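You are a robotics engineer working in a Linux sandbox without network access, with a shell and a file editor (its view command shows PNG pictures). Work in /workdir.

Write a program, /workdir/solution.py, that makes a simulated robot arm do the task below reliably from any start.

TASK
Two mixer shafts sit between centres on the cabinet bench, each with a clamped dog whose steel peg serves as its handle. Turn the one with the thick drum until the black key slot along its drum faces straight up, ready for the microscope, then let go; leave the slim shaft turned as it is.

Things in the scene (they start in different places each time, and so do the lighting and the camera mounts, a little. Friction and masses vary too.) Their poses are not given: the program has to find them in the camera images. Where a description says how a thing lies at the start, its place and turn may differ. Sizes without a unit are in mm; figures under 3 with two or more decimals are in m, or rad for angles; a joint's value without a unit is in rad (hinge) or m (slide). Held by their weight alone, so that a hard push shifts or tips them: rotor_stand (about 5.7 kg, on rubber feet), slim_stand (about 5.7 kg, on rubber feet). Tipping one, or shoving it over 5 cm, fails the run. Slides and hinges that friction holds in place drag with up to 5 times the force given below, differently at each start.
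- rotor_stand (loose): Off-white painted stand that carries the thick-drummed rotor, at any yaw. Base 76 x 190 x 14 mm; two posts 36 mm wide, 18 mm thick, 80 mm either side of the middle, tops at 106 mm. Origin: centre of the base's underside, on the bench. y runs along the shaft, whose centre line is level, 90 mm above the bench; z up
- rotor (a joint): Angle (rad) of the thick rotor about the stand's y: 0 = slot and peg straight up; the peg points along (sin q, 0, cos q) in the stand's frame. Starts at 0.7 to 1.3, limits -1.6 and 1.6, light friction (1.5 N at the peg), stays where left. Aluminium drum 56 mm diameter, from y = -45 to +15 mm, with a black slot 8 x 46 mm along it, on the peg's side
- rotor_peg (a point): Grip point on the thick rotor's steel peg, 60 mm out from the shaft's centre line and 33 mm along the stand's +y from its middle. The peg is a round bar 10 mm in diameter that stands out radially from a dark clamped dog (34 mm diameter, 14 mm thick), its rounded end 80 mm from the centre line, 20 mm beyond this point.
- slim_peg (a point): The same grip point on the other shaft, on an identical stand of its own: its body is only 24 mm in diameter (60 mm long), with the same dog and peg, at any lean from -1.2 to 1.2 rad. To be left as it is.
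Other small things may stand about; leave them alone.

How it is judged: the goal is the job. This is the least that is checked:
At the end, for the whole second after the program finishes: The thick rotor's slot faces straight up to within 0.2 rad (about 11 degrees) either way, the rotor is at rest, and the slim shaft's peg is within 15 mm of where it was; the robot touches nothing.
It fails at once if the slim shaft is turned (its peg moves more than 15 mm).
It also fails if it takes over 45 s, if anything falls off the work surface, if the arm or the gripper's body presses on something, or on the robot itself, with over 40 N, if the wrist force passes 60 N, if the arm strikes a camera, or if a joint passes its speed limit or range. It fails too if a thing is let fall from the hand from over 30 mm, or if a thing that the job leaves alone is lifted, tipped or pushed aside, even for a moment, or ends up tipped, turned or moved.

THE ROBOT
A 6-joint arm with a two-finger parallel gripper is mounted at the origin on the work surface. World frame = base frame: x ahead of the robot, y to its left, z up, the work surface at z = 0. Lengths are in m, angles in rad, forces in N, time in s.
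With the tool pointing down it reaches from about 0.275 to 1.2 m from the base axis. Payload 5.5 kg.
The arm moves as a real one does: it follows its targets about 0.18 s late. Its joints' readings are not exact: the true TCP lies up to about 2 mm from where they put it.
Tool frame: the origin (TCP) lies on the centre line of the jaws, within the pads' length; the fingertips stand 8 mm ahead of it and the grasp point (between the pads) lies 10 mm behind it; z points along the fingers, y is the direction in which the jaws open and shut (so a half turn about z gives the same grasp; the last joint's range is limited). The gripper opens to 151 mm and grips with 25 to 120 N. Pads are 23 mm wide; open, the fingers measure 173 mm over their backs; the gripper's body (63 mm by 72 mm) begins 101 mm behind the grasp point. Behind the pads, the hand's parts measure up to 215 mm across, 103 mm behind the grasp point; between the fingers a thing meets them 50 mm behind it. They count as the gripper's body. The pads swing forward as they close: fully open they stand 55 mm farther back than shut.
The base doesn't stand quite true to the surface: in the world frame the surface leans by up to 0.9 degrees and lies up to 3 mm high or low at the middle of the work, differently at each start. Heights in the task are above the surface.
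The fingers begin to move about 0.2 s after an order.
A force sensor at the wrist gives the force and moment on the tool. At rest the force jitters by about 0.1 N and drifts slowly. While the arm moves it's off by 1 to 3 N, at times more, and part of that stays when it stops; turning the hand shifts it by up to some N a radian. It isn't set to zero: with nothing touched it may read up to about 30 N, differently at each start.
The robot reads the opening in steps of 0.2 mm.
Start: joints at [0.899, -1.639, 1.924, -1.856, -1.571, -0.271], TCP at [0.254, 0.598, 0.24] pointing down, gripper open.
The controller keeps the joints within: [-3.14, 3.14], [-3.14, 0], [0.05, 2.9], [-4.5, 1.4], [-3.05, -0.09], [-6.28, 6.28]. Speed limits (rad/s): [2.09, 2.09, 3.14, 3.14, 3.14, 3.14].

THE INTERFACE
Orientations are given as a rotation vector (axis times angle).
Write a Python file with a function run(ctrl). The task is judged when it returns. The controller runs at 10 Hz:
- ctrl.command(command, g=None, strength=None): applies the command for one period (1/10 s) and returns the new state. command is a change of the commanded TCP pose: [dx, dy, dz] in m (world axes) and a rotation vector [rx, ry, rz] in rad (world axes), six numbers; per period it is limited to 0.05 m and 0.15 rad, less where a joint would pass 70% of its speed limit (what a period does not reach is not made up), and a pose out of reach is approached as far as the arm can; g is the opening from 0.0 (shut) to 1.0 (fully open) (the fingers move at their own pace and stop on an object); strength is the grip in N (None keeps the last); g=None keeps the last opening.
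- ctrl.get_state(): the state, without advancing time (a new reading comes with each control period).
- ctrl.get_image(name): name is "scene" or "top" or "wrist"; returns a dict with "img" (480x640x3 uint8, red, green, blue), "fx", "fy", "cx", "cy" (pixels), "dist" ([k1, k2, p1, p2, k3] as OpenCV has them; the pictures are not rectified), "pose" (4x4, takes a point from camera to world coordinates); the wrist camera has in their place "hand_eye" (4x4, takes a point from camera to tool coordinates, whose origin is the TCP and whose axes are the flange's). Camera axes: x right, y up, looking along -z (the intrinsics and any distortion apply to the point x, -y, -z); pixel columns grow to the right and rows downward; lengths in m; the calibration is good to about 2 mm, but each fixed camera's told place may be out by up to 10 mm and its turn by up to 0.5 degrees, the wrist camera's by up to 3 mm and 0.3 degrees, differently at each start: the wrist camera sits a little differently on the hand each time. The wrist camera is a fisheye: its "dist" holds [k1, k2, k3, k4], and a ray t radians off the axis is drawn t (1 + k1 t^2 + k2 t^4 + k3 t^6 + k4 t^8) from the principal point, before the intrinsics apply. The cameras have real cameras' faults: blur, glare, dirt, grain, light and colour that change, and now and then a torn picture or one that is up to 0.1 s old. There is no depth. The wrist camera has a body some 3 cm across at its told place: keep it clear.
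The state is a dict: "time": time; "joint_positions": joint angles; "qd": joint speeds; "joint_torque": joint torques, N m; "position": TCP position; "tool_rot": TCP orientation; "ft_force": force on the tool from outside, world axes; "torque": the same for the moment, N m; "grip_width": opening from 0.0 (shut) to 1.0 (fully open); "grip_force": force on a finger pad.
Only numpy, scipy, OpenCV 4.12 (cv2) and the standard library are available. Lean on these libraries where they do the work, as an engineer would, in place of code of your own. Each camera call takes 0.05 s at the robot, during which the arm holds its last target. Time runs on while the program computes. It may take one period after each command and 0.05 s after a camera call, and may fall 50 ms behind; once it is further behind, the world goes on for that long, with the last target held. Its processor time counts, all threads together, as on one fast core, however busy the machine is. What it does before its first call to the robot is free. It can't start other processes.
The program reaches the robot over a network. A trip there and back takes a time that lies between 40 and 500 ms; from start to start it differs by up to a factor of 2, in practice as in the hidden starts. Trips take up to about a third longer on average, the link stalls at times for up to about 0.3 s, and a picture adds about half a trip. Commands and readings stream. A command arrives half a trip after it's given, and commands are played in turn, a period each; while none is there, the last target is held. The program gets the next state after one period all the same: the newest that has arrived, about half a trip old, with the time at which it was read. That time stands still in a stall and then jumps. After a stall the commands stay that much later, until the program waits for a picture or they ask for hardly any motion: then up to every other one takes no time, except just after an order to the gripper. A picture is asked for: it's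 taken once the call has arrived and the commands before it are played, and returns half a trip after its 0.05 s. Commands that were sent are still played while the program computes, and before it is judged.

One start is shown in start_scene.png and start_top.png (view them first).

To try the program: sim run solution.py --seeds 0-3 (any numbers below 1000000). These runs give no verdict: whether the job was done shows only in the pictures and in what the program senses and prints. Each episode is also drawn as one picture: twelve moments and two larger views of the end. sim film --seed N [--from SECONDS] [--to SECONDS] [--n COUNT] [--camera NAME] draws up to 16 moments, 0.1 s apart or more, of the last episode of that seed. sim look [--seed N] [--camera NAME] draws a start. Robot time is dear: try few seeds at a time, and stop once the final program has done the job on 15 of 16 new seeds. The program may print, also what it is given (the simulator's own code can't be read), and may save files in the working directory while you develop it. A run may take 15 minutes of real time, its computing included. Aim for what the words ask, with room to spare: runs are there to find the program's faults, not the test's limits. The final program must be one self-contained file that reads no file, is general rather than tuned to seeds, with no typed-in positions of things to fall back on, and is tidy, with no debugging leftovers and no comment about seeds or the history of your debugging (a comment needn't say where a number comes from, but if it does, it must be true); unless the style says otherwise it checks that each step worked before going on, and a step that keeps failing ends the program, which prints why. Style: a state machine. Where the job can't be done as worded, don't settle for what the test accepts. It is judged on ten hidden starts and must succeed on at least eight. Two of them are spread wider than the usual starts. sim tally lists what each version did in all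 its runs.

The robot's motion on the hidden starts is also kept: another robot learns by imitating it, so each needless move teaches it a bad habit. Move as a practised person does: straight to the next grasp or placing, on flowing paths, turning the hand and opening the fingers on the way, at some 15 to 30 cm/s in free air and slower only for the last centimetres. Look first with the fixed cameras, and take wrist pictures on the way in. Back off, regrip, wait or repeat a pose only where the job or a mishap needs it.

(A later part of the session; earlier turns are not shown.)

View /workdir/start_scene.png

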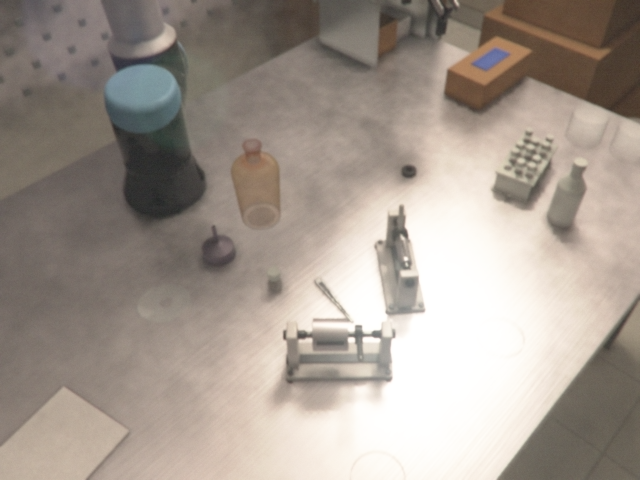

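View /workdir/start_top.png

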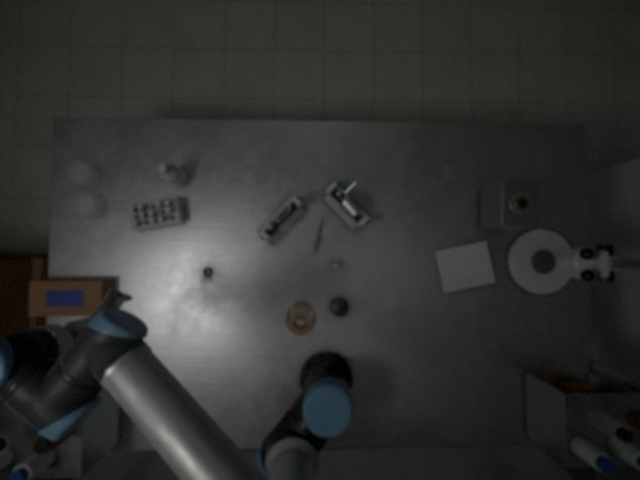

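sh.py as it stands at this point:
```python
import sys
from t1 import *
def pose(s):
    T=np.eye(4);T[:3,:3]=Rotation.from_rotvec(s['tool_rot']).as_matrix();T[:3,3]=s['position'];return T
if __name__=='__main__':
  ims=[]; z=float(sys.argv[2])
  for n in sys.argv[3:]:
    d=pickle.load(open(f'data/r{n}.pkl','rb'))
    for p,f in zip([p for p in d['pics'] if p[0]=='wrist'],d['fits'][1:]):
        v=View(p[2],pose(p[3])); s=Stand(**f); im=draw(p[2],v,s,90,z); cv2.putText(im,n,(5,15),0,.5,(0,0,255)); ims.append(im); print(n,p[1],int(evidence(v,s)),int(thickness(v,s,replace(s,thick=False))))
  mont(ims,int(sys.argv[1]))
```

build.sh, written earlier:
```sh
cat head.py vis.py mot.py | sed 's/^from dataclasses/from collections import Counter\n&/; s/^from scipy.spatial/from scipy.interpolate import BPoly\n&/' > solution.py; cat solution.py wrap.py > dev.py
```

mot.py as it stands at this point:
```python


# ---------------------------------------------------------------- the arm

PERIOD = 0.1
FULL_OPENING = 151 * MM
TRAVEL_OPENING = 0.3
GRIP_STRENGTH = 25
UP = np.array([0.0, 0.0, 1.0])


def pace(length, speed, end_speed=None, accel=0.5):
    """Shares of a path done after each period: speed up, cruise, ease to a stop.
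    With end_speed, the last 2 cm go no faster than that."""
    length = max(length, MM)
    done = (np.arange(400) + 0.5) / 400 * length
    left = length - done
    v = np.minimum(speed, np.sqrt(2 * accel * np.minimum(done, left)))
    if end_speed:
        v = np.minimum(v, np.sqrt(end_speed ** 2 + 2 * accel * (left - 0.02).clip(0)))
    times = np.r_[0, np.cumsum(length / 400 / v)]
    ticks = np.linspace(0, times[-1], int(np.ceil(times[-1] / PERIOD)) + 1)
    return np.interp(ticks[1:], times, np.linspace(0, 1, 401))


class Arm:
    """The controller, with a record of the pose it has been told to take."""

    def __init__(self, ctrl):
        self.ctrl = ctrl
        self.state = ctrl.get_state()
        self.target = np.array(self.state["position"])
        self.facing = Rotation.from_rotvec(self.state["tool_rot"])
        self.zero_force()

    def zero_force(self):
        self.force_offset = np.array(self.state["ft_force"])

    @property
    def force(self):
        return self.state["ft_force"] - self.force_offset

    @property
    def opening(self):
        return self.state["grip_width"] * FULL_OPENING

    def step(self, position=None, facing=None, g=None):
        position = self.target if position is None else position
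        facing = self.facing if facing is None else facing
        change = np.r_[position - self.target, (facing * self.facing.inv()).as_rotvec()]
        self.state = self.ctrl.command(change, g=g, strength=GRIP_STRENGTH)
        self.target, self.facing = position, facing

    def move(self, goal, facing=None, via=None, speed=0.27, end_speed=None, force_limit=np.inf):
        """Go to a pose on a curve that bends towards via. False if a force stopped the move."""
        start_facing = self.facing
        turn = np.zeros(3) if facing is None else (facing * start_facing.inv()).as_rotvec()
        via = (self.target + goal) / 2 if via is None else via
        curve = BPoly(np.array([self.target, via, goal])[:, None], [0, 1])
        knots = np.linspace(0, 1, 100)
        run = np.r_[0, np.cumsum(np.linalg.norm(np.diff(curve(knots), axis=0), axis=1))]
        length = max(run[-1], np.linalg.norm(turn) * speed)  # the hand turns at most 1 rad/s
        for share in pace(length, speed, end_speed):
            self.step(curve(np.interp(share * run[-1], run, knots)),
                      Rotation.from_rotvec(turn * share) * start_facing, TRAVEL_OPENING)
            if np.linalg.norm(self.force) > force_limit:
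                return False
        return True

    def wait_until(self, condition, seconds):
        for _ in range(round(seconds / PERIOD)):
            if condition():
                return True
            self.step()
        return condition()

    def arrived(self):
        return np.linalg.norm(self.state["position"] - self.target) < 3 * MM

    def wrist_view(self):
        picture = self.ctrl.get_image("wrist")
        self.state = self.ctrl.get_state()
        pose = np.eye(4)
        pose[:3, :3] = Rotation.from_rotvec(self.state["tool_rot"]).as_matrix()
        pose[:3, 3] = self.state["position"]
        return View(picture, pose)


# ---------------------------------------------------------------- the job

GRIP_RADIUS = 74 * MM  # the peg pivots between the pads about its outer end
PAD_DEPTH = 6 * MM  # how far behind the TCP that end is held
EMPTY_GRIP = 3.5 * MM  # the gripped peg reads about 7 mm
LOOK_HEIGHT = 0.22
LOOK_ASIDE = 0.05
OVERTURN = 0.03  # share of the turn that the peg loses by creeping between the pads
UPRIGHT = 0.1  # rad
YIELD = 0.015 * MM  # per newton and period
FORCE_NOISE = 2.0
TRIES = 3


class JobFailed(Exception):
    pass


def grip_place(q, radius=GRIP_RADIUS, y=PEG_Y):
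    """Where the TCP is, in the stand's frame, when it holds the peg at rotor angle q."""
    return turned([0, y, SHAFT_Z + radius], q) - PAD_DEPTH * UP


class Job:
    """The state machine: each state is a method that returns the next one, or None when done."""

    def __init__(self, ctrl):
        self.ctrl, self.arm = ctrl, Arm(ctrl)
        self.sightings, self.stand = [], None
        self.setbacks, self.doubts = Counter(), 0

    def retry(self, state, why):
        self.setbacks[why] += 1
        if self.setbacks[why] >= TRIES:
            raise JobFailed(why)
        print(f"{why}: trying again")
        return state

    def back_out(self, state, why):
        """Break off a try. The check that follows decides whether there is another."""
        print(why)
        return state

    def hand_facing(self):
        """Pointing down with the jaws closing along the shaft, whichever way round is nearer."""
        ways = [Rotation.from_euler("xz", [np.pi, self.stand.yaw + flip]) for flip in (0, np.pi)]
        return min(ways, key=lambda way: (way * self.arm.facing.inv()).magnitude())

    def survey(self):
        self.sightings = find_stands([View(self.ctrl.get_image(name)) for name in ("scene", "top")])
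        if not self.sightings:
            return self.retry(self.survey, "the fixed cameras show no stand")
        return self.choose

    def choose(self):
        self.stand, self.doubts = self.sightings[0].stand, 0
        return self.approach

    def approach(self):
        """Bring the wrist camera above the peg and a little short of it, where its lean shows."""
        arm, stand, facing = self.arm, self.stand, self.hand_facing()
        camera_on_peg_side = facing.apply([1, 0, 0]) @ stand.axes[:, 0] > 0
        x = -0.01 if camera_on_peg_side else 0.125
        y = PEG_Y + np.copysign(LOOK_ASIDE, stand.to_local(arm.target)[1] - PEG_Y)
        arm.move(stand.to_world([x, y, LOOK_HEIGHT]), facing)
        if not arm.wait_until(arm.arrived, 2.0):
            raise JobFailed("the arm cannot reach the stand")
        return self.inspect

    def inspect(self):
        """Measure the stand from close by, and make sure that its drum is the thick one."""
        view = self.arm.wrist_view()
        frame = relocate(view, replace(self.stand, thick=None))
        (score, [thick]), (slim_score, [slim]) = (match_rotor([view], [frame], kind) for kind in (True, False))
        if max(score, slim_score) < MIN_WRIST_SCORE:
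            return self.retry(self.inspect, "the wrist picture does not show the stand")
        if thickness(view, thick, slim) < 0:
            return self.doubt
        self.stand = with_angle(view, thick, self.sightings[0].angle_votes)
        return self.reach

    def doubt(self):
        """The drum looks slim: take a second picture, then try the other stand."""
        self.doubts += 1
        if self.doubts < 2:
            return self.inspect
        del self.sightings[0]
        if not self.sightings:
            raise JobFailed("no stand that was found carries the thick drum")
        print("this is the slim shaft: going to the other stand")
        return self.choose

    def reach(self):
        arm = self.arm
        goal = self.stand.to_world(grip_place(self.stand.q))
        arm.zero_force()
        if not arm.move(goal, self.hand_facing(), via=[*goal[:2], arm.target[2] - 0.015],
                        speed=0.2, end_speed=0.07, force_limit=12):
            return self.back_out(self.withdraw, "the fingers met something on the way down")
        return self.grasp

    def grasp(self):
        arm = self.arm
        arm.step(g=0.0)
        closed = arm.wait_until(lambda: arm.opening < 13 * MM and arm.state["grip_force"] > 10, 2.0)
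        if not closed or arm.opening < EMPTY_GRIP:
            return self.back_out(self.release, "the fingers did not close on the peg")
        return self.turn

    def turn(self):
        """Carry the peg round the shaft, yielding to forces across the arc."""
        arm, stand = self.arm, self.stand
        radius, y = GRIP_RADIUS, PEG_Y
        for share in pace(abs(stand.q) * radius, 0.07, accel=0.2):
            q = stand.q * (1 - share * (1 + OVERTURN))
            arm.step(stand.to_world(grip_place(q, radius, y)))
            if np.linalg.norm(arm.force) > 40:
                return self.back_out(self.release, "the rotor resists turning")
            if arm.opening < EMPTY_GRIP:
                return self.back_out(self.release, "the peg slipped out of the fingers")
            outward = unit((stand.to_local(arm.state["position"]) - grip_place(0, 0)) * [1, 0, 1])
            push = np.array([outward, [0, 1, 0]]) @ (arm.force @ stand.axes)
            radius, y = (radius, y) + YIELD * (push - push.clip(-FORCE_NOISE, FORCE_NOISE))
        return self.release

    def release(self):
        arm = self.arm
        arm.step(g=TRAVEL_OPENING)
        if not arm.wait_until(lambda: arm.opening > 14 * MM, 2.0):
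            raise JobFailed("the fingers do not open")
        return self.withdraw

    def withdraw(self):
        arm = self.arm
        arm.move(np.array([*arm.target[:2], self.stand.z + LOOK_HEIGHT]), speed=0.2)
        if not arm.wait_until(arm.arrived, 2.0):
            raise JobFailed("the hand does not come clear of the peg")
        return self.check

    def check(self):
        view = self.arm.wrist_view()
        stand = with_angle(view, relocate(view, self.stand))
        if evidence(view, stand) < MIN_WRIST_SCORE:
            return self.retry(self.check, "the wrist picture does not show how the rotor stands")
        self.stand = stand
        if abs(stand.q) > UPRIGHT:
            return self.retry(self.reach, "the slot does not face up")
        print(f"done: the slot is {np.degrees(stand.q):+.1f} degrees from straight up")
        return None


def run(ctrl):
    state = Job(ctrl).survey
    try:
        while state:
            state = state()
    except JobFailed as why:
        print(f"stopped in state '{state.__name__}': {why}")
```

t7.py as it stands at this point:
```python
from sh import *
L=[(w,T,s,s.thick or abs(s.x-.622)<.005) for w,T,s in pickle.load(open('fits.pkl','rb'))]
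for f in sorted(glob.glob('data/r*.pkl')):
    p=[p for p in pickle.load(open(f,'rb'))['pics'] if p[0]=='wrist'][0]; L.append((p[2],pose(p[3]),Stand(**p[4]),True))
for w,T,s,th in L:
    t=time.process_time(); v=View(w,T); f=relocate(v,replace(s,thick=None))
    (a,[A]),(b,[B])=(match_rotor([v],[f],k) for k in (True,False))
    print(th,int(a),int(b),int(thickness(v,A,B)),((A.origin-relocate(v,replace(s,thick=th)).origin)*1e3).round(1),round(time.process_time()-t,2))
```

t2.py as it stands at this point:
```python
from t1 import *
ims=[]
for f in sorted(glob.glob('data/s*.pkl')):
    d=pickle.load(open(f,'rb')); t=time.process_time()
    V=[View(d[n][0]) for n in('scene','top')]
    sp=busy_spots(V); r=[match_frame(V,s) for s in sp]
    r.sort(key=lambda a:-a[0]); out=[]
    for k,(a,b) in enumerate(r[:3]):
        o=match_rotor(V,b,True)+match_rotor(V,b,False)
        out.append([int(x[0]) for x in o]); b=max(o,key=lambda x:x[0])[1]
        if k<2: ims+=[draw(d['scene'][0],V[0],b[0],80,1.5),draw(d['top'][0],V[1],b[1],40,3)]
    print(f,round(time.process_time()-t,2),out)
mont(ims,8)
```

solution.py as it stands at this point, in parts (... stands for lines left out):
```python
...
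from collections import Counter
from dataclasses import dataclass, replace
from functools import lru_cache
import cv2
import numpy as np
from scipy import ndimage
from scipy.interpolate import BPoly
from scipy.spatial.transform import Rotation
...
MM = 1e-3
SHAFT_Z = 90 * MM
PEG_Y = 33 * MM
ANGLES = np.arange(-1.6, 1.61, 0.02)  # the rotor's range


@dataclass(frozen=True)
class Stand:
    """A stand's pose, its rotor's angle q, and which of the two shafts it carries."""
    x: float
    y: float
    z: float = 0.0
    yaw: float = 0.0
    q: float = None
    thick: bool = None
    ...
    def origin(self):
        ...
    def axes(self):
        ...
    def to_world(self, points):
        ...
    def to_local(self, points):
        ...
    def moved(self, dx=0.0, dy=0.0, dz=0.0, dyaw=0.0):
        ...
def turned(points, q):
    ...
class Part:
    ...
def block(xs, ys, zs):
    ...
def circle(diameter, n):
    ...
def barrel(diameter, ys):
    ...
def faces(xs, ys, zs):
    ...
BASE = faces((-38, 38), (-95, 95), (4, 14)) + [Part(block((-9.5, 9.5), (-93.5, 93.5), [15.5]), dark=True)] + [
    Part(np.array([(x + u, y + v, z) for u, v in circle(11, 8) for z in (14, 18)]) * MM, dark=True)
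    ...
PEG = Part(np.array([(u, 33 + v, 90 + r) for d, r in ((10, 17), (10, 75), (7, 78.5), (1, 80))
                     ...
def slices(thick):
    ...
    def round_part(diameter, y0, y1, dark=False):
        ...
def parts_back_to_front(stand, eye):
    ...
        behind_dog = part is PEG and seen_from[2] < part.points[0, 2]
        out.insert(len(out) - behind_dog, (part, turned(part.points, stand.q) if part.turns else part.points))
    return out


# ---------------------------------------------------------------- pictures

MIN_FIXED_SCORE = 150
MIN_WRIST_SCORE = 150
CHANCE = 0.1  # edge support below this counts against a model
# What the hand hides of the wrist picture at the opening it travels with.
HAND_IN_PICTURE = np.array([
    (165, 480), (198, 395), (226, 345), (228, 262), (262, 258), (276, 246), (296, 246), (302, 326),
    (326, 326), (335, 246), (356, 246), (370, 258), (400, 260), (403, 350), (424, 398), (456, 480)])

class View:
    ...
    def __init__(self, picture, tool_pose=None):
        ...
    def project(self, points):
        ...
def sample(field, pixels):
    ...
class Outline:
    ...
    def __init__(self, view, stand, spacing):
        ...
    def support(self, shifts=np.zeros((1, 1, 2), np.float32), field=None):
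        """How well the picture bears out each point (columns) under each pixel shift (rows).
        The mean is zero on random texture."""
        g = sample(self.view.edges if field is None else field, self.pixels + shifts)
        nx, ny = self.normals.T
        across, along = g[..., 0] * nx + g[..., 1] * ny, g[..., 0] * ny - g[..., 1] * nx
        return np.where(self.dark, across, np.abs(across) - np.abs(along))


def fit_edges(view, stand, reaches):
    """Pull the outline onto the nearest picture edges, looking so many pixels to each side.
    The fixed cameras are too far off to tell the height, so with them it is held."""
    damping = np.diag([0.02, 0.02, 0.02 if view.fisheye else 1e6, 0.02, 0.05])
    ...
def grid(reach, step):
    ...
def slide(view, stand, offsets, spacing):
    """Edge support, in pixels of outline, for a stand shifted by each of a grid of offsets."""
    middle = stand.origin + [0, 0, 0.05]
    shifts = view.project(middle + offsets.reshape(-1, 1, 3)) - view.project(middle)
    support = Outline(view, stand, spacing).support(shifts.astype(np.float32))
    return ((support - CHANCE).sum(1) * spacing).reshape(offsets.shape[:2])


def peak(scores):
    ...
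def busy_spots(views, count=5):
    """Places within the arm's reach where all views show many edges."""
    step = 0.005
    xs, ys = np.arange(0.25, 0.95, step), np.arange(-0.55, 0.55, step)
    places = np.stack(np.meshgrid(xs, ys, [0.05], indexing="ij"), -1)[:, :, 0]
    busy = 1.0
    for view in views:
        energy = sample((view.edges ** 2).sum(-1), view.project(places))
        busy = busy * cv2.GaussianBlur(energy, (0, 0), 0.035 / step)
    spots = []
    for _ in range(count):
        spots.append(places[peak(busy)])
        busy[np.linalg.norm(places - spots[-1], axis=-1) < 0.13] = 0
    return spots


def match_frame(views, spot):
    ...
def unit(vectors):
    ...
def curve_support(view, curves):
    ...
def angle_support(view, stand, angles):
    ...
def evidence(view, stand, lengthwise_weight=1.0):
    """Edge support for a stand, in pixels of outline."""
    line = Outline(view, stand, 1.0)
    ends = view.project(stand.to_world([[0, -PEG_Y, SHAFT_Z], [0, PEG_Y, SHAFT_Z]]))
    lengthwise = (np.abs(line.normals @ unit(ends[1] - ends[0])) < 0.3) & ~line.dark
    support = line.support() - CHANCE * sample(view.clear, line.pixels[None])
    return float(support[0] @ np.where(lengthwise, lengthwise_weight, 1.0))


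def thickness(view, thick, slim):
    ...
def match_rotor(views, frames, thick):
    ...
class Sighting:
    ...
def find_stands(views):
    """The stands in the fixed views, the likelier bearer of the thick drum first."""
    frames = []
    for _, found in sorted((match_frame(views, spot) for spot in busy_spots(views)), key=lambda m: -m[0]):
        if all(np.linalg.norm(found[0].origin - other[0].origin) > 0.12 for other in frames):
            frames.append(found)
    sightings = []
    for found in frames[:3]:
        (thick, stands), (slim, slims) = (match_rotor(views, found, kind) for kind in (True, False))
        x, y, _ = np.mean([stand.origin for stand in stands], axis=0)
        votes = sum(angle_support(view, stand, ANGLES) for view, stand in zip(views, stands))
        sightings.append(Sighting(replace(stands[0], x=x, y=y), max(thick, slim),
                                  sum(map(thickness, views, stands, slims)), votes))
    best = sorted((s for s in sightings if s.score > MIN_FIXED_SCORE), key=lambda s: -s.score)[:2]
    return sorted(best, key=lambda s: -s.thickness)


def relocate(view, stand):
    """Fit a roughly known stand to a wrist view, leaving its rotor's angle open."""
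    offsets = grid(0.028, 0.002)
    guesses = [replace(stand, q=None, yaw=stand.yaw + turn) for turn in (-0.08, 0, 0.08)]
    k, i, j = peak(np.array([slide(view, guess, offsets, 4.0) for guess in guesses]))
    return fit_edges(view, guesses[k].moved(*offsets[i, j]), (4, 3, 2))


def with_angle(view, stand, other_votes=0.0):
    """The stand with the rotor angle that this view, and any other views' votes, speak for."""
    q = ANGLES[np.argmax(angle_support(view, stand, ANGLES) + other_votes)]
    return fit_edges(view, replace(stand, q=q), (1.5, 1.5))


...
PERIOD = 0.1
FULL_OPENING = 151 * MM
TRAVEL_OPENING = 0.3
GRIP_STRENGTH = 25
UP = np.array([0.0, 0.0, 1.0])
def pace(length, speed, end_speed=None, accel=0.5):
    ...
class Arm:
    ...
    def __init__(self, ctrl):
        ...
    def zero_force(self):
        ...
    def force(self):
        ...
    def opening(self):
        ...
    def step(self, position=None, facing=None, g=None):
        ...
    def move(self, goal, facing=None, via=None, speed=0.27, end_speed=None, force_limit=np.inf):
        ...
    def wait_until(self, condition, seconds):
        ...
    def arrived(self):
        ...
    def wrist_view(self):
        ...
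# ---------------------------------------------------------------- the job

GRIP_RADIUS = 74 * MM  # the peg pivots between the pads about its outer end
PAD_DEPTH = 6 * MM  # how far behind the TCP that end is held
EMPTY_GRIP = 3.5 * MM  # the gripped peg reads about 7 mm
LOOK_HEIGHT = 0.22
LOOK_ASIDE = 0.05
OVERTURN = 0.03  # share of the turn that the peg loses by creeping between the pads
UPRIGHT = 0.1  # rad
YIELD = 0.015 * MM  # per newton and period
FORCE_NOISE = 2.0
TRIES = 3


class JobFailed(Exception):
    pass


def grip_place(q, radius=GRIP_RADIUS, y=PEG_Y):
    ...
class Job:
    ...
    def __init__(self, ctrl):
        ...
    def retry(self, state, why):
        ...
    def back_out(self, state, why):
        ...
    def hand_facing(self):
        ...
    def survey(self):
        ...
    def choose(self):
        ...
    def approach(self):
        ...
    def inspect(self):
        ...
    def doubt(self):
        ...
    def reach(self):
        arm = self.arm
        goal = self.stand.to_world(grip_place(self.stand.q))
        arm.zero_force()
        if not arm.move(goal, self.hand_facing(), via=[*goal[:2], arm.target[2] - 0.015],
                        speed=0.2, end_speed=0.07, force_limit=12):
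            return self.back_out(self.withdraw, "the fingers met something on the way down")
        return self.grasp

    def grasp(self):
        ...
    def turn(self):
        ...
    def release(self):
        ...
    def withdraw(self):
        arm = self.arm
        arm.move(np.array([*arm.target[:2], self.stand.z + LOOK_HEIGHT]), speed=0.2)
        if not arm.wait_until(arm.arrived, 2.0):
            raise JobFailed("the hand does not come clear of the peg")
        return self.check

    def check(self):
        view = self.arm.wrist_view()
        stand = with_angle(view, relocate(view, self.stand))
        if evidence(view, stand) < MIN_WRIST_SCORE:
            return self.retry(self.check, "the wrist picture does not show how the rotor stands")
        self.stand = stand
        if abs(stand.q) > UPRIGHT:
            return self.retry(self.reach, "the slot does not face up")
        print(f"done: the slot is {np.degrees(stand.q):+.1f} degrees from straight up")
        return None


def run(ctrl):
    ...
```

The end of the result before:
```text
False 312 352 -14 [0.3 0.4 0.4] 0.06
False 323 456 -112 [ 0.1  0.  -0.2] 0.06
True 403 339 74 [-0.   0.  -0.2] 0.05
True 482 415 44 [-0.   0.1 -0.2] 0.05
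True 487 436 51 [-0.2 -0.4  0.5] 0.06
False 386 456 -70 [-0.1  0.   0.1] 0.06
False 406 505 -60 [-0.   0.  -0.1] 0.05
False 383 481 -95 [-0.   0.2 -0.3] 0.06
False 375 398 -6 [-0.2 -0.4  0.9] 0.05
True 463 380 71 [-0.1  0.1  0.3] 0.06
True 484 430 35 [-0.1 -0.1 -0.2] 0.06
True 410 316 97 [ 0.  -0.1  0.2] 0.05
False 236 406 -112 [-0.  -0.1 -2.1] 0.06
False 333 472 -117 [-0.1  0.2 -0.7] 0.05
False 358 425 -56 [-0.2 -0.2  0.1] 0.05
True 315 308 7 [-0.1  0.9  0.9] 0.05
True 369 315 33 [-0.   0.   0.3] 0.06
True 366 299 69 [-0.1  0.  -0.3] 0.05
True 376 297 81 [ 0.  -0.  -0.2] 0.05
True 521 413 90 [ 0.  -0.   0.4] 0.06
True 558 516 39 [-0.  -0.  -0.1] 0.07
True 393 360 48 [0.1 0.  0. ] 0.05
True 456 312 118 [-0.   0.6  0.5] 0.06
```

```bash
cd /workdir; sim run dev.py --seeds 0,100-106
```

```text
seed 0: ran (11.31 s, 0.8 s of it while the program computed)
  peaks (forces smoothed over 0.04 s; joint_speed as a share of its limit): {'wrist_N': 14.45, 'joint_speed': 0.33}
  printed:
    [(331, 0), (593, -86)]
    choose 504.8 90.3 0.0 yaw 3.119 q 0.610
    inspect 509.0 86.1 1.7 yaw 3.124 q 1.208
    done: the slot is +2.1 degrees from straight up
    check 508.0 84.9 2.9 yaw 3.126 q 0.036
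    011274 survey 1.3 choose 1.3 approach 4.1 inspect 4.4 reach 5.7 grasp 6.4 turn 8.0 release 8.5 withdraw 9.6 check 9.9
seed 100: ran (10.02 s, 0.93 s of it while the program computed)
  peaks (forces smoothed over 0.04 s; joint_speed as a share of its limit): {'wrist_N': 12.39, 'joint_speed': 0.28}
  printed:
    [(441, 49), (741, -47)]
    choose 492.7 243.3 -0.0 yaw 3.241 q 0.776
    inspect 488.9 248.5 -2.1 yaw 3.244 q 0.782
    done: the slot is +0.8 degrees from straight up
    check 487.6 247.6 -1.5 yaw 3.248 q 0.014
    051607 survey 1.3 choose 1.3 approach 3.6 inspect 3.9 reach 5.1 grasp 5.7 turn 6.9 release 7.4 withdraw 8.4 check 8.7
seed 101: ran (12.18 s, 0.86 s of it while the program computed)
  peaks (forces smoothed over 0.04 s; joint_speed as a share of its limit): {'wrist_N': 16.22, 'joint_speed': 0.3}
  printed:
    [(604, 65), (616, -56)]
    choose 565.0 -268.9 -0.0 yaw 0.042 q 0.797
    inspect 564.6 -271.2 3.8 yaw 0.097 q 0.777
    done: the slot is +1.3 degrees from straight up
    check 562.5 -271.7 1.7 yaw 0.070 q 0.022
    031165 survey 1.3 choose 1.3 approach 5.4 inspect 5.7 reach 7.0 grasp 7.6 turn 8.8 release 9.2 withdraw 10.5 check 10.8
seed 102: ran (11.69 s, 0.88 s of it while the program computed)
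  peaks (forces smoothed over 0.04 s; joint_speed as a share of its limit): {'wrist_N': 11.62, 'joint_speed': 0.27}
  printed:
    [(617, -8), (780, -141)]
    choose 629.7 186.1 0.0 yaw 5.208 q 0.861
    inspect 633.3 176.1 -4.7 yaw 5.208 q 0.860
    done: the slot is -2.4 degrees from straight up
    check 635.1 175.9 -3.4 yaw 5.204 q -0.042
    039243 survey 1.3 choose 1.3 approach 4.7 inspect 5.1 reach 6.3 grasp 7.0 turn 8.3 release 8.9 withdraw 10.0 check 10.3
seed 103: ran (12.12 s, 0.86 s of it while the program computed)
  peaks (forces smoothed over 0.04 s; joint_speed as a share of its limit): {'wrist_N': 13.1, 'joint_speed': 0.29}
  printed:
    [(545, 52), (462, -92)]
    choose 559.0 -234.0 -0.0 yaw 1.968 q 0.650
    inspect 564.0 -222.4 -4.3 yaw 1.975 q 0.962
    done: the slot is -0.8 degrees from straight up
    check 563.9 -221.6 -4.2 yaw 1.972 q -0.014
    002252 survey 1.1 choose 1.1 approach 5.3 inspect 5.5 reach 6.9 grasp 7.5 turn 9.0 release 9.5 withdraw 10.6 check 10.8
seed 104: ran (10.68 s, 0.88 s of it while the program computed)
  peaks (forces smoothed over 0.04 s; joint_speed as a share of its limit): {'wrist_N': 9.83, 'joint_speed': 0.3}
  printed:
    [(504, 57), (673, -74)]
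    choose 463.8 246.3 -0.0 yaw 4.482 q 1.173
    inspect 465.0 247.2 0.9 yaw 4.511 q 1.188
    done: the slot is -1.0 degrees from straight up
    check 465.9 246.1 2.1 yaw 4.510 q -0.017
    045186 survey 1.2 choose 1.2 approach 3.9 inspect 4.2 reach 5.5 grasp 6.1 turn 7.7 release 8.1 withdraw 9.1 check 9.3
seed 105: ran (10.36 s, 0.83 s of it while the program computed)
  peaks (forces smoothed over 0.04 s; joint_speed as a share of its limit): {'wrist_N': 13.79, 'joint_speed': 0.22}
  printed:
    [(564, 76), (486, -26)]
    choose 605.7 178.0 0.0 yaw 0.255 q 0.847
    inspect 607.3 165.7 0.3 yaw 0.277 q 0.879
    done: the slot is -0.6 degrees from straight up
    check 605.9 165.4 0.4 yaw 0.280 q -0.011
    020232 survey 1.2 choose 1.2 approach 3.8 inspect 4.2 reach 5.5 grasp 6.1 turn 7.3 release 7.8 withdraw 8.8 check 9.0
seed 106: ran (11.11 s, 0.88 s of it while the program computed)
  peaks (forces smoothed over 0.04 s; joint_speed as a share of its limit): {'wrist_N': 9.23, 'joint_speed': 0.28}
  printed:
    [(742, 72), (566, -40)]
    choose 544.4 -206.7 -0.0 yaw 5.994 q 0.666
    inspect 545.4 -204.0 -3.7 yaw 6.006 q 0.695
    done: the slot is +0.2 degrees from straight up
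    check 545.4 -203.5 -1.9 yaw 6.007 q 0.003
    995736 survey 1.1 choose 1.1 approach 5.0 inspect 5.3 reach 6.5 grasp 7.1 turn 8.2 release 8.6 withdraw 9.6 check 9.8
seed 0 drawn, picture: /workdir/pics/film_38_0.png
seed 100 drawn, picture: /workdir/pics/film_38_100.png
seed 101 drawn, picture: /workdir/pics/film_38_101.png
seed 102 drawn, picture: /workdir/pics/film_38_102.png
seed 103 drawn, picture: /workdir/pics/film_38_103.png
seed 104 drawn, picture: /workdir/pics/film_38_104.png
seed 105 drawn, picture: /workdir/pics/film_38_105.png
seed 106 drawn, picture: /workdir/pics/film_38_106.png
8 run
```

```bash
cd /workdir; export OMP_NUM_THREADS=1; python3 sh.py 2 5 031165 039243; python3 - <<'E'
from sh import *
d=pickle.load(open('data/r031165.pkl','rb'))
for p in [p for p in d['pics'] if p[0]=='wrist']:
  v=View(p[2],pose(p[3]))
  for f in d['fits'][1:]:
    s=with_angle(v,relocate(v,Stand(**f))); print(p[1],s,evidence(v,s))
E
```

View /workdir/pics/m.png

```text
031165 inspect 372 68
031165 check 413 60
039243 inspect 414 159
039243 check 377 61
inspect Stand(x=np.float64(0.5638738730655093), y=np.float64(-0.27121361271136984), z=np.float64(0.003480821042312643), yaw=np.float64(0.08411752640413278), q=np.float64(0.8054041436370623), thick=True) 404.8373792767525
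inspect Stand(x=np.float64(0.5633407482392732), y=np.float64(-0.27133032259198264), z=np.float64(0.002505515656700853), yaw=np.float64(0.07725868925532936), q=np.float64(0.8122107223093555), thick=True) 422.1638507656753
check Stand(x=np.float64(0.562500376521831), y=np.float64(-0.2717168962769467), z=np.float64(0.001692605212993867), yaw=np.float64(0.0696801969833027), q=np.float64(0.02206139043994022), thick=True) 413.25110859423876
check Stand(x=np.float64(0.5624975080949938), y=np.float64(-0.2717287655437336), z=np.float64(0.0019404108799829975), yaw=np.float64(0.0687970732039196), q=np.float64(0.023274324336744173), thick=True) 411.6834155637771
```

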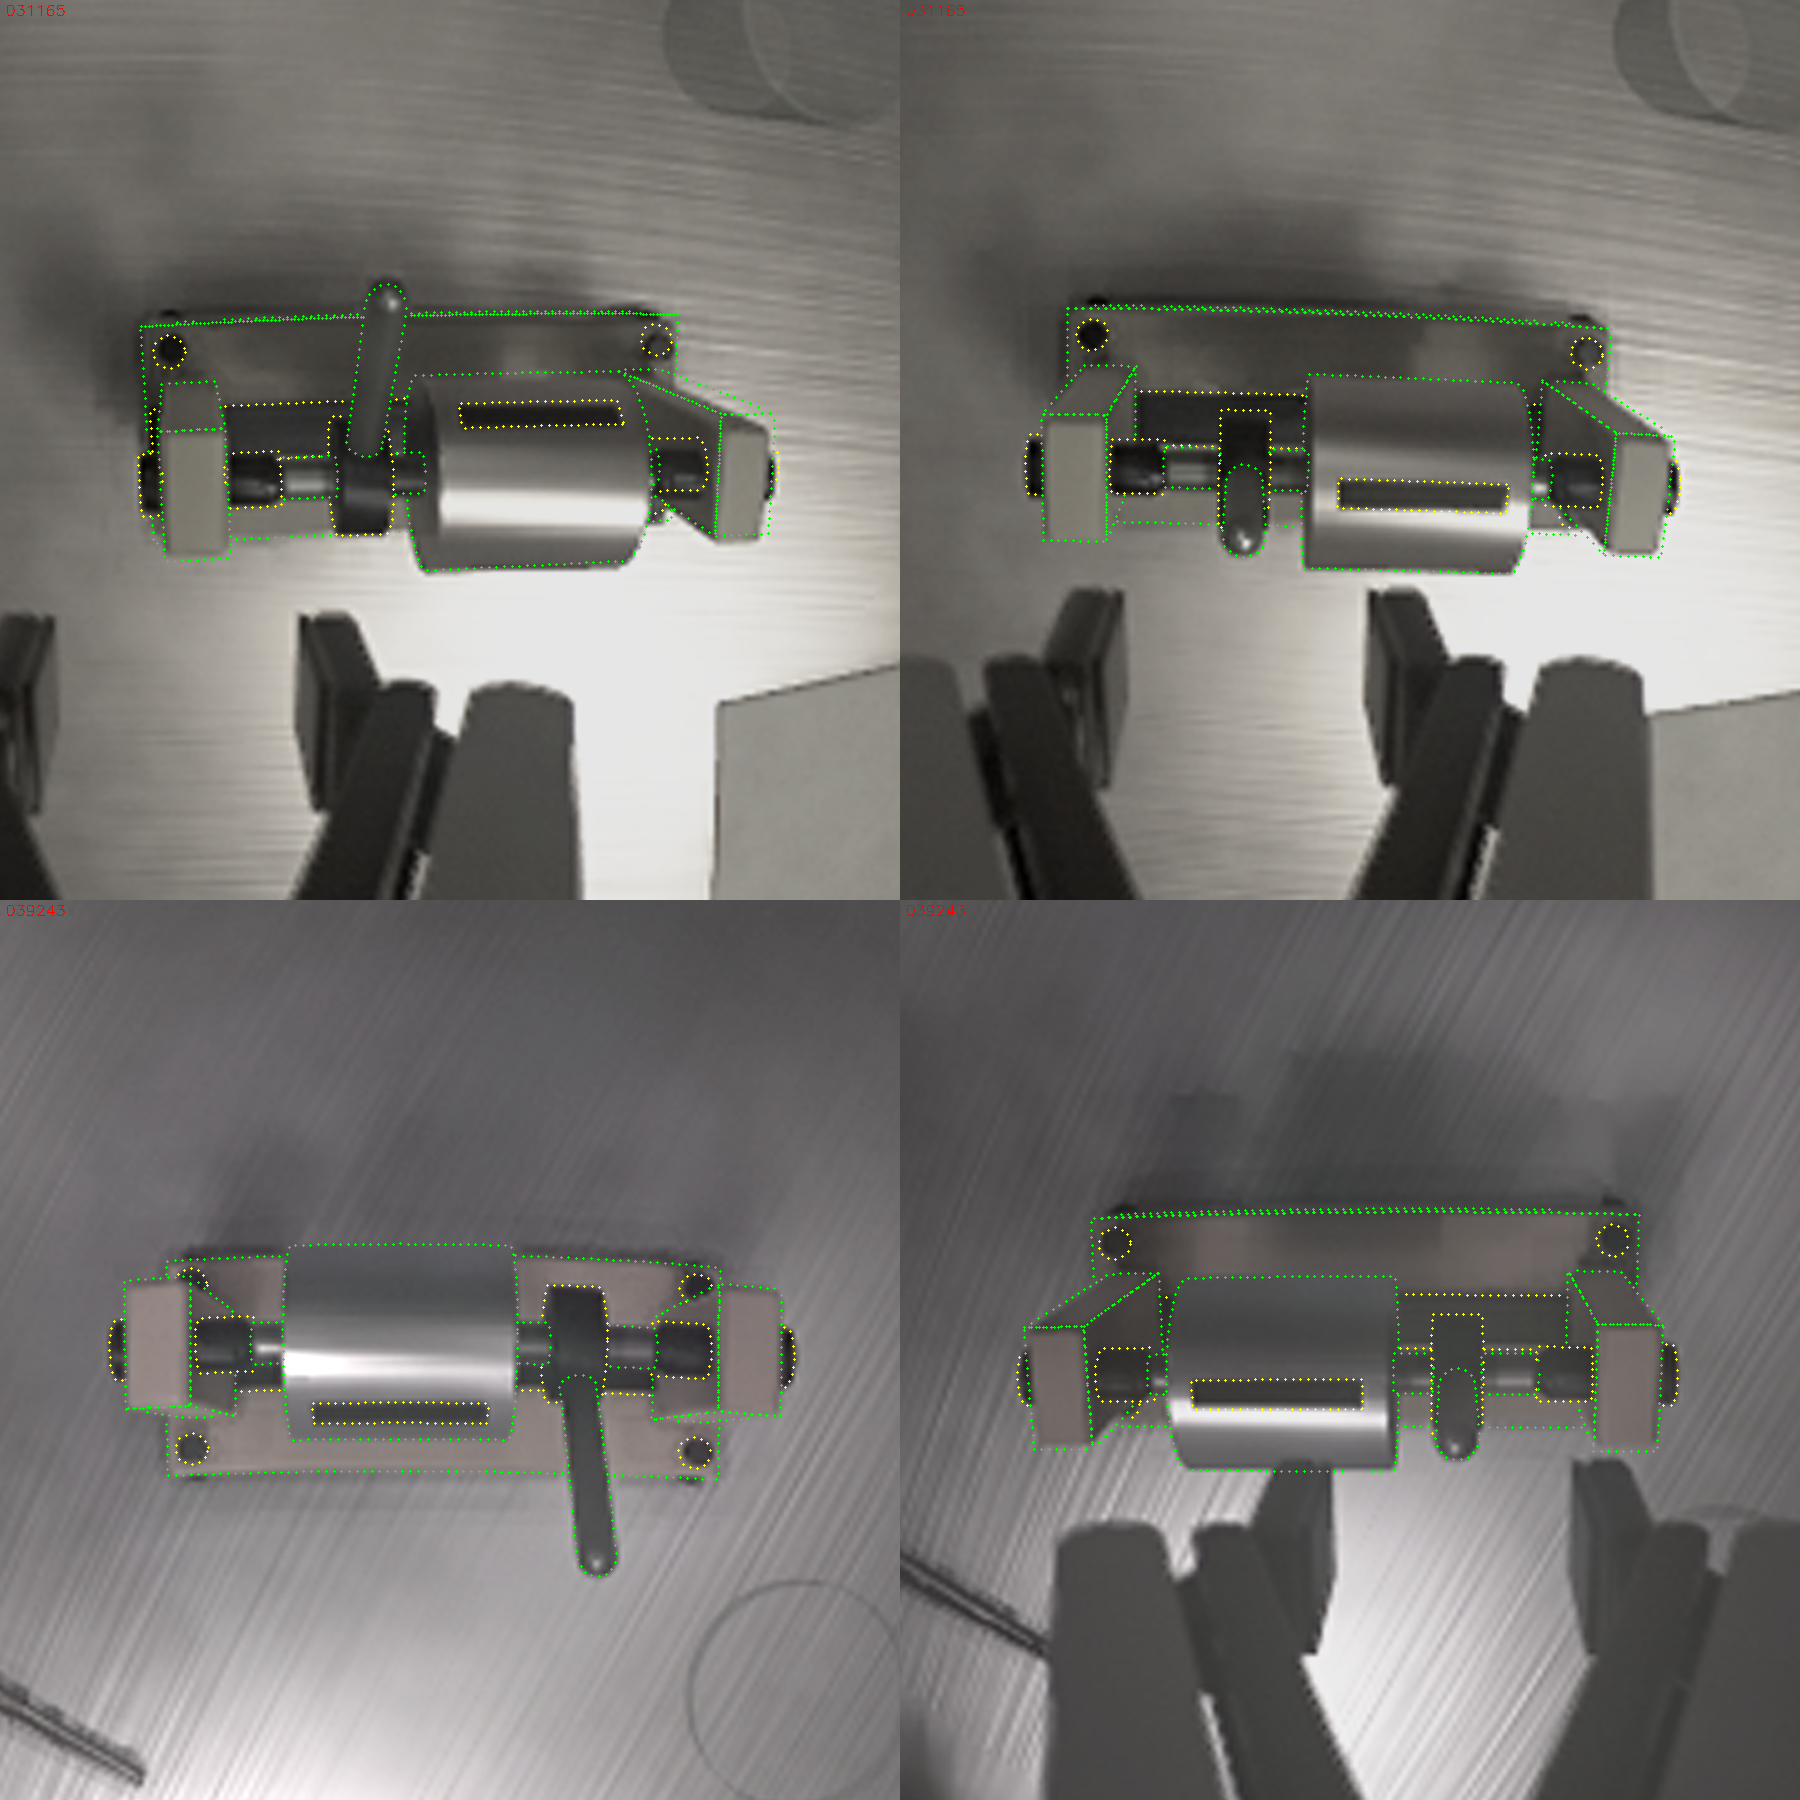

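```bash
cd /workdir; export OMP_NUM_THREADS=1; python3 - <<'E'
def rep(a,b):
    global s
    assert a in s,a; s=s.replace(a,b)
s=open('vis.py').read()
rep("for turn in (-0.08, 0, 0.08)","for turn in np.linspace(-0.1, 0.1, 9)")
rep("replace(stand, q=q), (1.5, 1.5))","replace(stand, q=q), (3, 2, 2, 1.5, 1.5))")
rep('''    support = Outline(view, stand, spacing).support(shifts.astype(np.float32))
    return ((support - CHANCE).sum(1) * spacing).reshape(offsets.shape[:2])''','''    line = Outline(view, stand, spacing)
    support = line.support(shifts.astype(np.float32)) - line.chance()
    return (support.sum(1) * spacing).reshape(offsets.shape[:2])''')
rep("line.support() - CHANCE * sample(view.clear, line.pixels[None])","line.support() - line.chance()")
rep('''np.abs(across) - np.abs(along))

''','''np.abs(across) - np.abs(along))

    def chance(self):
        """The support each point has to beat; none where the picture cannot show it."""
        return CHANCE * sample(self.view.clear, self.pixels[None])

''')
rep("energy = sample((view.edges ** 2).sum(-1), view.project(places))\n","pixels = view.project(places)\n        energy = sample((view.edges ** 2).sum(-1), pixels) + 0.15 * (1 - sample(view.clear, pixels))\n")
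rep("where all views show many edges.","where all views that cover them show many edges.")
rep("count=5","count=6")
open('vis.py','w').write(s)
s=open('mot.py').read()
rep("with_angle(view, thick, self","with_angle(view, relocate(view, thick), self")
open('mot.py','w').write(s)
E
sh build.sh
cat > t8.py <<'E'
from sh import *
from multiprocessing import Pool
np.set_printoptions(suppress=True)
def a(f):
    d=pickle.load(open(f,'rb')); W=[p for p in d['pics'] if p[0]=='wrist']
    S=find_stands([View(p[2]) for p in d['pics'][:2]]); t=time.process_time()
    v=View(W[0][2],pose(W[0][3])); fr=relocate(v,replace(S[0].stand,thick=None))
    (x,[A]),(y,[B])=(match_rotor([v],[fr],k) for k in (True,False))
    s=with_angle(v,relocate(v,A),S[0].angle_votes); t=time.process_time()-t
    v2=View(W[1][2],pose(W[1][3])); e=with_angle(v2,relocate(v2,s))
    return f,int(evidence(v,s)),int(thickness(v,A,B)),((e.origin-s.origin)*1e3).round(1),round(e.yaw-s.yaw,3),round(s.q,3),round(e.q,3),round(t,2),'junk',[int(evidence(v,with_angle(v,relocate(v,s.moved(*m))))) for m in[(.15,.15,0,0),(0,0,0,1),(.06,0,0,0),(0,.06,0,0)]]
def b(f):
    d=pickle.load(open(f,'rb')); P=[d[n][0] for n in('scene','top')]; V=[View(p) for p in P]; S=find_stands(V)
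    row=max(V[0].project(s.stand.origin+[0,0,.05])[1] for s in S); out=[f,[int(s.thickness) for s in S]]
    for cut in (15,-10):
        T=find_stands([View({**P[0],'img':P[0]['img'][:int(row+cut)]}),V[1]])
        out.append([int(np.linalg.norm(t.stand.origin-S[0].stand.origin)*1e3) for t in T])
    return out
with Pool(4) as p:
    for r in p.map(a,sorted(glob.glob('data/r*.pkl')))+p.map(b,sorted(glob.glob('data/s*.pkl'))): print(*r)
E
python3 t8.py
```

```text
data/r002252.pkl 501 125 [0.  0.8 0. ] -0.002 0.961 -0.012 0.14 junk [-77, -61, 53, -27]
data/r009181.pkl 368 69 [-1.  -0.3  0.2] 0.003 1.174 0.054 0.11 junk [-106, -86, -2, 0]
data/r011274.pkl 427 92 [-1.1 -1.2  0.8] 0.002 1.218 0.037 0.12 junk [-100, -77, -19, -9]
data/r012296.pkl 525 92 [0.  0.3 1.6] 0.006 0.833 -0.008 0.13 junk [-104, -82, -18, -24]
data/r020232.pkl 581 93 [-1.4 -0.3  0.1] 0.003 0.881 -0.008 0.13 junk [-98, -30, 5, 35]
data/r022177.pkl 557 39 [-0.4  0.5  0.7] -0.001 1.069 0.103 0.14 junk [-81, -59, 76, -8]
data/r031165.pkl 424 78 [-0.8 -0.4 -0.9] -0.007 0.812 0.021 0.13 junk [-98, -59, 13, 19]
data/r038619.pkl 382 54 [0.2 1.6 0.5] 0.004 1.188 0.151 0.12 junk [-88, -57, -50, 5]
data/r039243.pkl 413 156 [ 1.8 -0.2  1.2] -0.003 0.861 -0.041 0.12 junk [-105, -66, -35, -10]
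data/r045186.pkl 454 128 [ 0.8 -1.   1.1] -0.002 1.184 -0.017 0.13 junk [-99, -90, -42, 31]
data/r051370.pkl 461 118 [-0.3 -0.1  0.9] -0.0 1.001 -0.054 0.13 junk [-82, -44, 41, 19]
data/r051607.pkl 490 133 [-1.3 -0.9  0.6] 0.004 0.776 0.013 0.12 junk [-82, -65, 15, 8]
data/r995736.pkl 379 65 [-0.   0.5  1.8] 0.001 0.709 0.005 0.12 junk [-75, -45, 8, 15]
data/s00.pkl [-7, -86] [0, 256] [0]
data/s01.pkl [53, -104] [0, 405] [0, 405]
data/s02.pkl [43, -67] [0, 335] [335]
data/s03.pkl [108, -90] [0, 463] [0, 463]
data/s04.pkl [66, -53] [0, 471] [0, 471]
data/s05.pkl [59, -63] [0, 334] [0, 334]
data/s06.pkl [40, -71] [0, 328] [0, 328]
data/s07.pkl [74, -52] [1, 511] [0, 511]
data/s08.pkl [33, -93] [0, 467] [0, 467]
data/s09.pkl [110, -64] [0, 292] [292]
data/s10.pkl [42, -43] [0, 461] [0, 461]
data/s11.pkl [41, -89] [0, 453] [0, 453]
data/s12.pkl [85, -137] [0, 315] [1, 315]
data/s13.pkl [91, -70] [0, 509] [0, 509]
data/s14.pkl [28, -59] [0, 320] [0, 320]
data/s15.pkl [23, -61] [0, 437] [0, 442]
data/s16.pkl [86, -94] [0, 457] [0, 457]
data/s17.pkl [62, -152] [0, 278] [0, 279]
data/s18.pkl [131, -94] [0, 461] [0, 461]
data/s19.pkl [36, -103] [0, 526] [0, 526]
```

```bash
cd /workdir; python3 - <<'E'
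def rep(a,b):
    global s
    assert a in s,a; s=s.replace(a,b)
s=open('vis.py').read()
rep("MIN_FIXED_SCORE = 150\nMIN_WRIST_SCORE = 150","MIN_FIXED_SCORE = 150  # least edge support, in pixels of outline, for a stand to count as seen\nMIN_WRIST_SCORE = 200")
rep('which of the two shafts it carries."""','which of the two shafts it carries (None: not known)."""')
open('vis.py','w').write(s)
s=open('mot.py').read()
rep("force_limit=12","force_limit=TOUCH_FORCE"); rep("> 40:","> JAM_FORCE:")
rep("FORCE_NOISE = 2.0\n","FORCE_NOISE, TOUCH_FORCE, JAM_FORCE = 2.0, 12.0, 40.0\n")
rep("# share of the turn that the peg loses by creeping between the pads","# extra share of the turn, to allow for the peg creeping between the pads")
rep('''    def check(self):
''','''    def check(self):
        """Measure the rotor's angle with the hand clear of it."""
''')
open('mot.py','w').write(s)
E
sh build.sh; sed 's/key=lambda s: -s.thickness/key=lambda s: s.thickness/' dev.py > wrong.py; sim run wrong.py --seeds 105; sed -n '/- the arm/,$p' solution.py; wc solution.py
```

```text
seed 105: ran (14.88 s, 1.14 s of it while the program computed)
  peaks (forces smoothed over 0.04 s; joint_speed as a share of its limit): {'wrist_N': 13.54, 'joint_speed': 0.33}
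  printed:
    [(486, -26), (564, 76)]
    choose 508.1 -243.8 0.0 yaw 0.414 q 0.526
    inspect 508.1 -243.8 0.0 yaw 0.414 q 0.526
    inspect 508.1 -243.8 0.0 yaw 0.414 q 0.526
    this is the slim shaft: going to the other stand
    choose 605.7 178.0 0.0 yaw 0.255 q 0.847
    inspect 605.6 165.9 0.7 yaw 0.278 q 0.892
    done: the slot is -0.6 degrees from straight up
    check 606.0 165.5 0.3 yaw 0.279 q -0.010
    020232 survey 1.2 choose 1.2 approach 5.1 inspect 5.4 doubt 5.4 inspect 5.7 doubt 5.7 choose 5.7 approach 7.9 inspect 8.2 reach 9.5 grasp 10.1 turn 11.1 release 12.0 withdraw 13.1 check 13.5
seed 105 drawn, picture: /workdir/pics/film_39_105.png
1 run
# ---------------------------------------------------------------- the arm

PERIOD = 0.1
FULL_OPENING = 151 * MM
TRAVEL_OPENING = 0.3
GRIP_STRENGTH = 25
UP = np.array([0.0, 0.0, 1.0])


def pace(length, speed, end_speed=None, accel=0.5):
    """Shares of a path done after each period: speed up, cruise, ease to a stop.
    With end_speed, the last 2 cm go no faster than that."""
    length = max(length, MM)
    done = (np.arange(400) + 0.5) / 400 * length
    left = length - done
    v = np.minimum(speed, np.sqrt(2 * accel * np.minimum(done, left)))
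    if end_speed:
        v = np.minimum(v, np.sqrt(end_speed ** 2 + 2 * accel * (left - 0.02).clip(0)))
    times = np.r_[0, np.cumsum(length / 400 / v)]
    ticks = np.linspace(0, times[-1], int(np.ceil(times[-1] / PERIOD)) + 1)
    return np.interp(ticks[1:], times, np.linspace(0, 1, 401))


class Arm:
    """The controller, with a record of the pose it has been told to take."""

    def __init__(self, ctrl):
        self.ctrl = ctrl
        self.state = ctrl.get_state()
        self.target = np.array(self.state["position"])
        self.facing = Rotation.from_rotvec(self.state["tool_rot"])
        self.zero_force()

    def zero_force(self):
        self.force_offset = np.array(self.state["ft_force"])

    @property
    def force(self):
        return self.state["ft_force"] - self.force_offset

    @property
    def opening(self):
        return self.state["grip_width"] * FULL_OPENING

    def step(self, position=None, facing=None, g=None):
        position = self.target if position is None else position
        facing = self.facing if facing is None else facing
        change = np.r_[position - self.target, (facing * self.facing.inv()).as_rotvec()]
        self.state = self.ctrl.command(change, g=g, strength=GRIP_STRENGTH)
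        self.target, self.facing = position, facing

    def move(self, goal, facing=None, via=None, speed=0.27, end_speed=None, force_limit=np.inf):
        """Go to a pose on a curve that bends towards via. False if a force stopped the move."""
        start_facing = self.facing
        turn = np.zeros(3) if facing is None else (facing * start_facing.inv()).as_rotvec()
        via = (self.target + goal) / 2 if via is None else via
        curve = BPoly(np.array([self.target, via, goal])[:, None], [0, 1])
        knots = np.linspace(0, 1, 100)
        run = np.r_[0, np.cumsum(np.linalg.norm(np.diff(curve(knots), axis=0), axis=1))]
        length = max(run[-1], np.linalg.norm(turn) * speed)  # the hand turns at most 1 rad/s
        for share in pace(length, speed, end_speed):
            self.step(curve(np.interp(share * run[-1], run, knots)),
                      Rotation.from_rotvec(turn * share) * start_facing, TRAVEL_OPENING)
            if np.linalg.norm(self.force) > force_limit:
                return False
        return True

    def wait_until(self, condition, seconds):
        for _ in range(round(seconds / PERIOD)):
            if condition():
                return True
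            self.step()
        return condition()

    def arrived(self):
        return np.linalg.norm(self.state["position"] - self.target) < 3 * MM

    def wrist_view(self):
        picture = self.ctrl.get_image("wrist")
        self.state = self.ctrl.get_state()
        pose = np.eye(4)
        pose[:3, :3] = Rotation.from_rotvec(self.state["tool_rot"]).as_matrix()
        pose[:3, 3] = self.state["position"]
        return View(picture, pose)


# ---------------------------------------------------------------- the job

GRIP_RADIUS = 74 * MM  # the peg pivots between the pads about its outer end
PAD_DEPTH = 6 * MM  # how far behind the TCP that end is held
EMPTY_GRIP = 3.5 * MM  # the gripped peg reads about 7 mm
LOOK_HEIGHT = 0.22
LOOK_ASIDE = 0.05
OVERTURN = 0.03  # extra share of the turn, to allow for the peg creeping between the pads
UPRIGHT = 0.1  # rad
YIELD = 0.015 * MM  # per newton and period
FORCE_NOISE, TOUCH_FORCE, JAM_FORCE = 2.0, 12.0, 40.0
TRIES = 3


class JobFailed(Exception):
    pass


def grip_place(q, radius=GRIP_RADIUS, y=PEG_Y):
    """Where the TCP is, in the stand's frame, when it holds the peg at rotor angle q."""
    return turned([0, y, SHAFT_Z + radius], q) - PAD_DEPTH * UP


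class Job:
    """The state machine: each state is a method that returns the next one, or None when done."""

    def __init__(self, ctrl):
        self.ctrl, self.arm = ctrl, Arm(ctrl)
        self.sightings, self.stand = [], None
        self.setbacks, self.doubts = Counter(), 0

    def retry(self, state, why):
        self.setbacks[why] += 1
        if self.setbacks[why] >= TRIES:
            raise JobFailed(why)
        print(f"{why}: trying again")
        return state

    def back_out(self, state, why):
        """Break off a try. The check that follows decides whether there is another."""
        print(why)
        return state

    def hand_facing(self):
        """Pointing down with the jaws closing along the shaft, whichever way round is nearer."""
        ways = [Rotation.from_euler("xz", [np.pi, self.stand.yaw + flip]) for flip in (0, np.pi)]
        return min(ways, key=lambda way: (way * self.arm.facing.inv()).magnitude())

    def survey(self):
        self.sightings = find_stands([View(self.ctrl.get_image(name)) for name in ("scene", "top")])
        if not self.sightings:
            return self.retry(self.survey, "the fixed cameras show no stand")
        return self.choose

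    def choose(self):
        self.stand, self.doubts = self.sightings[0].stand, 0
        return self.approach

    def approach(self):
        """Bring the wrist camera above the peg and a little short of it, where its lean shows."""
        arm, stand, facing = self.arm, self.stand, self.hand_facing()
        camera_on_peg_side = facing.apply([1, 0, 0]) @ stand.axes[:, 0] > 0
        x = -0.01 if camera_on_peg_side else 0.125
        y = PEG_Y + np.copysign(LOOK_ASIDE, stand.to_local(arm.target)[1] - PEG_Y)
        arm.move(stand.to_world([x, y, LOOK_HEIGHT]), facing)
        if not arm.wait_until(arm.arrived, 2.0):
            raise JobFailed("the arm cannot reach the stand")
        return self.inspect

    def inspect(self):
        """Measure the stand from close by, and make sure that its drum is the thick one."""
        view = self.arm.wrist_view()
        frame = relocate(view, replace(self.stand, thick=None))
        (score, [thick]), (slim_score, [slim]) = (match_rotor([view], [frame], kind) for kind in (True, False))
        if max(score, slim_score) < MIN_WRIST_SCORE:
            return self.retry(self.inspect, "the wrist picture does not show the stand")
        if thickness(view, thick, slim) < 0:
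            return self.doubt
        self.stand = with_angle(view, relocate(view, thick), self.sightings[0].angle_votes)
        return self.reach

    def doubt(self):
        """The drum looks slim: take a second picture, then try the other stand."""
        self.doubts += 1
        if self.doubts < 2:
            return self.inspect
        del self.sightings[0]
        if not self.sightings:
            raise JobFailed("no stand that was found carries the thick drum")
        print("this is the slim shaft: going to the other stand")
        return self.choose

    def reach(self):
        arm = self.arm
        goal = self.stand.to_world(grip_place(self.stand.q))
        arm.zero_force()
        if not arm.move(goal, self.hand_facing(), via=[*goal[:2], arm.target[2] - 0.015],
                        speed=0.2, end_speed=0.07, force_limit=TOUCH_FORCE):
            return self.back_out(self.withdraw, "the fingers met something on the way down")
        return self.grasp

    def grasp(self):
        arm = self.arm
        arm.step(g=0.0)
        closed = arm.wait_until(lambda: arm.opening < 13 * MM and arm.state["grip_force"] > 10, 2.0)
        if not closed or arm.opening < EMPTY_GRIP:
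            return self.back_out(self.release, "the fingers did not close on the peg")
        return self.turn

    def turn(self):
        """Carry the peg round the shaft, yielding to forces across the arc."""
        arm, stand = self.arm, self.stand
        radius, y = GRIP_RADIUS, PEG_Y
        for share in pace(abs(stand.q) * radius, 0.07, accel=0.2):
            q = stand.q * (1 - share * (1 + OVERTURN))
            arm.step(stand.to_world(grip_place(q, radius, y)))
            if np.linalg.norm(arm.force) > JAM_FORCE:
                return self.back_out(self.release, "the rotor resists turning")
            if arm.opening < EMPTY_GRIP:
                return self.back_out(self.release, "the peg slipped out of the fingers")
            outward = unit((stand.to_local(arm.state["position"]) - grip_place(0, 0)) * [1, 0, 1])
            push = np.array([outward, [0, 1, 0]]) @ (arm.force @ stand.axes)
            radius, y = (radius, y) + YIELD * (push - push.clip(-FORCE_NOISE, FORCE_NOISE))
        return self.release

    def release(self):
        arm = self.arm
        arm.step(g=TRAVEL_OPENING)
        if not arm.wait_until(lambda: arm.opening > 14 * MM, 2.0):
            raise JobFailed("the fingers do not open")
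        return self.withdraw

    def withdraw(self):
        arm = self.arm
        arm.move(np.array([*arm.target[:2], self.stand.z + LOOK_HEIGHT]), speed=0.2)
        if not arm.wait_until(arm.arrived, 2.0):
            raise JobFailed("the hand does not come clear of the peg")
        return self.check

    def check(self):
        """Measure the rotor's angle with the hand clear of it."""
        view = self.arm.wrist_view()
        stand = with_angle(view, relocate(view, self.stand))
        if evidence(view, stand) < MIN_WRIST_SCORE:
            return self.retry(self.check, "the wrist picture does not show how the rotor stands")
        self.stand = stand
        if abs(stand.q) > UPRIGHT:
            return self.retry(self.reach, "the slot does not face up")
        print(f"done: the slot is {np.degrees(stand.q):+.1f} degrees from straight up")
        return None


def run(ctrl):
    state = Job(ctrl).survey
    try:
        while state:
            state = state()
    except JobFailed as why:
        print(f"stopped in state '{state.__name__}': {why}")
  652  3660 29058 solution.py
```

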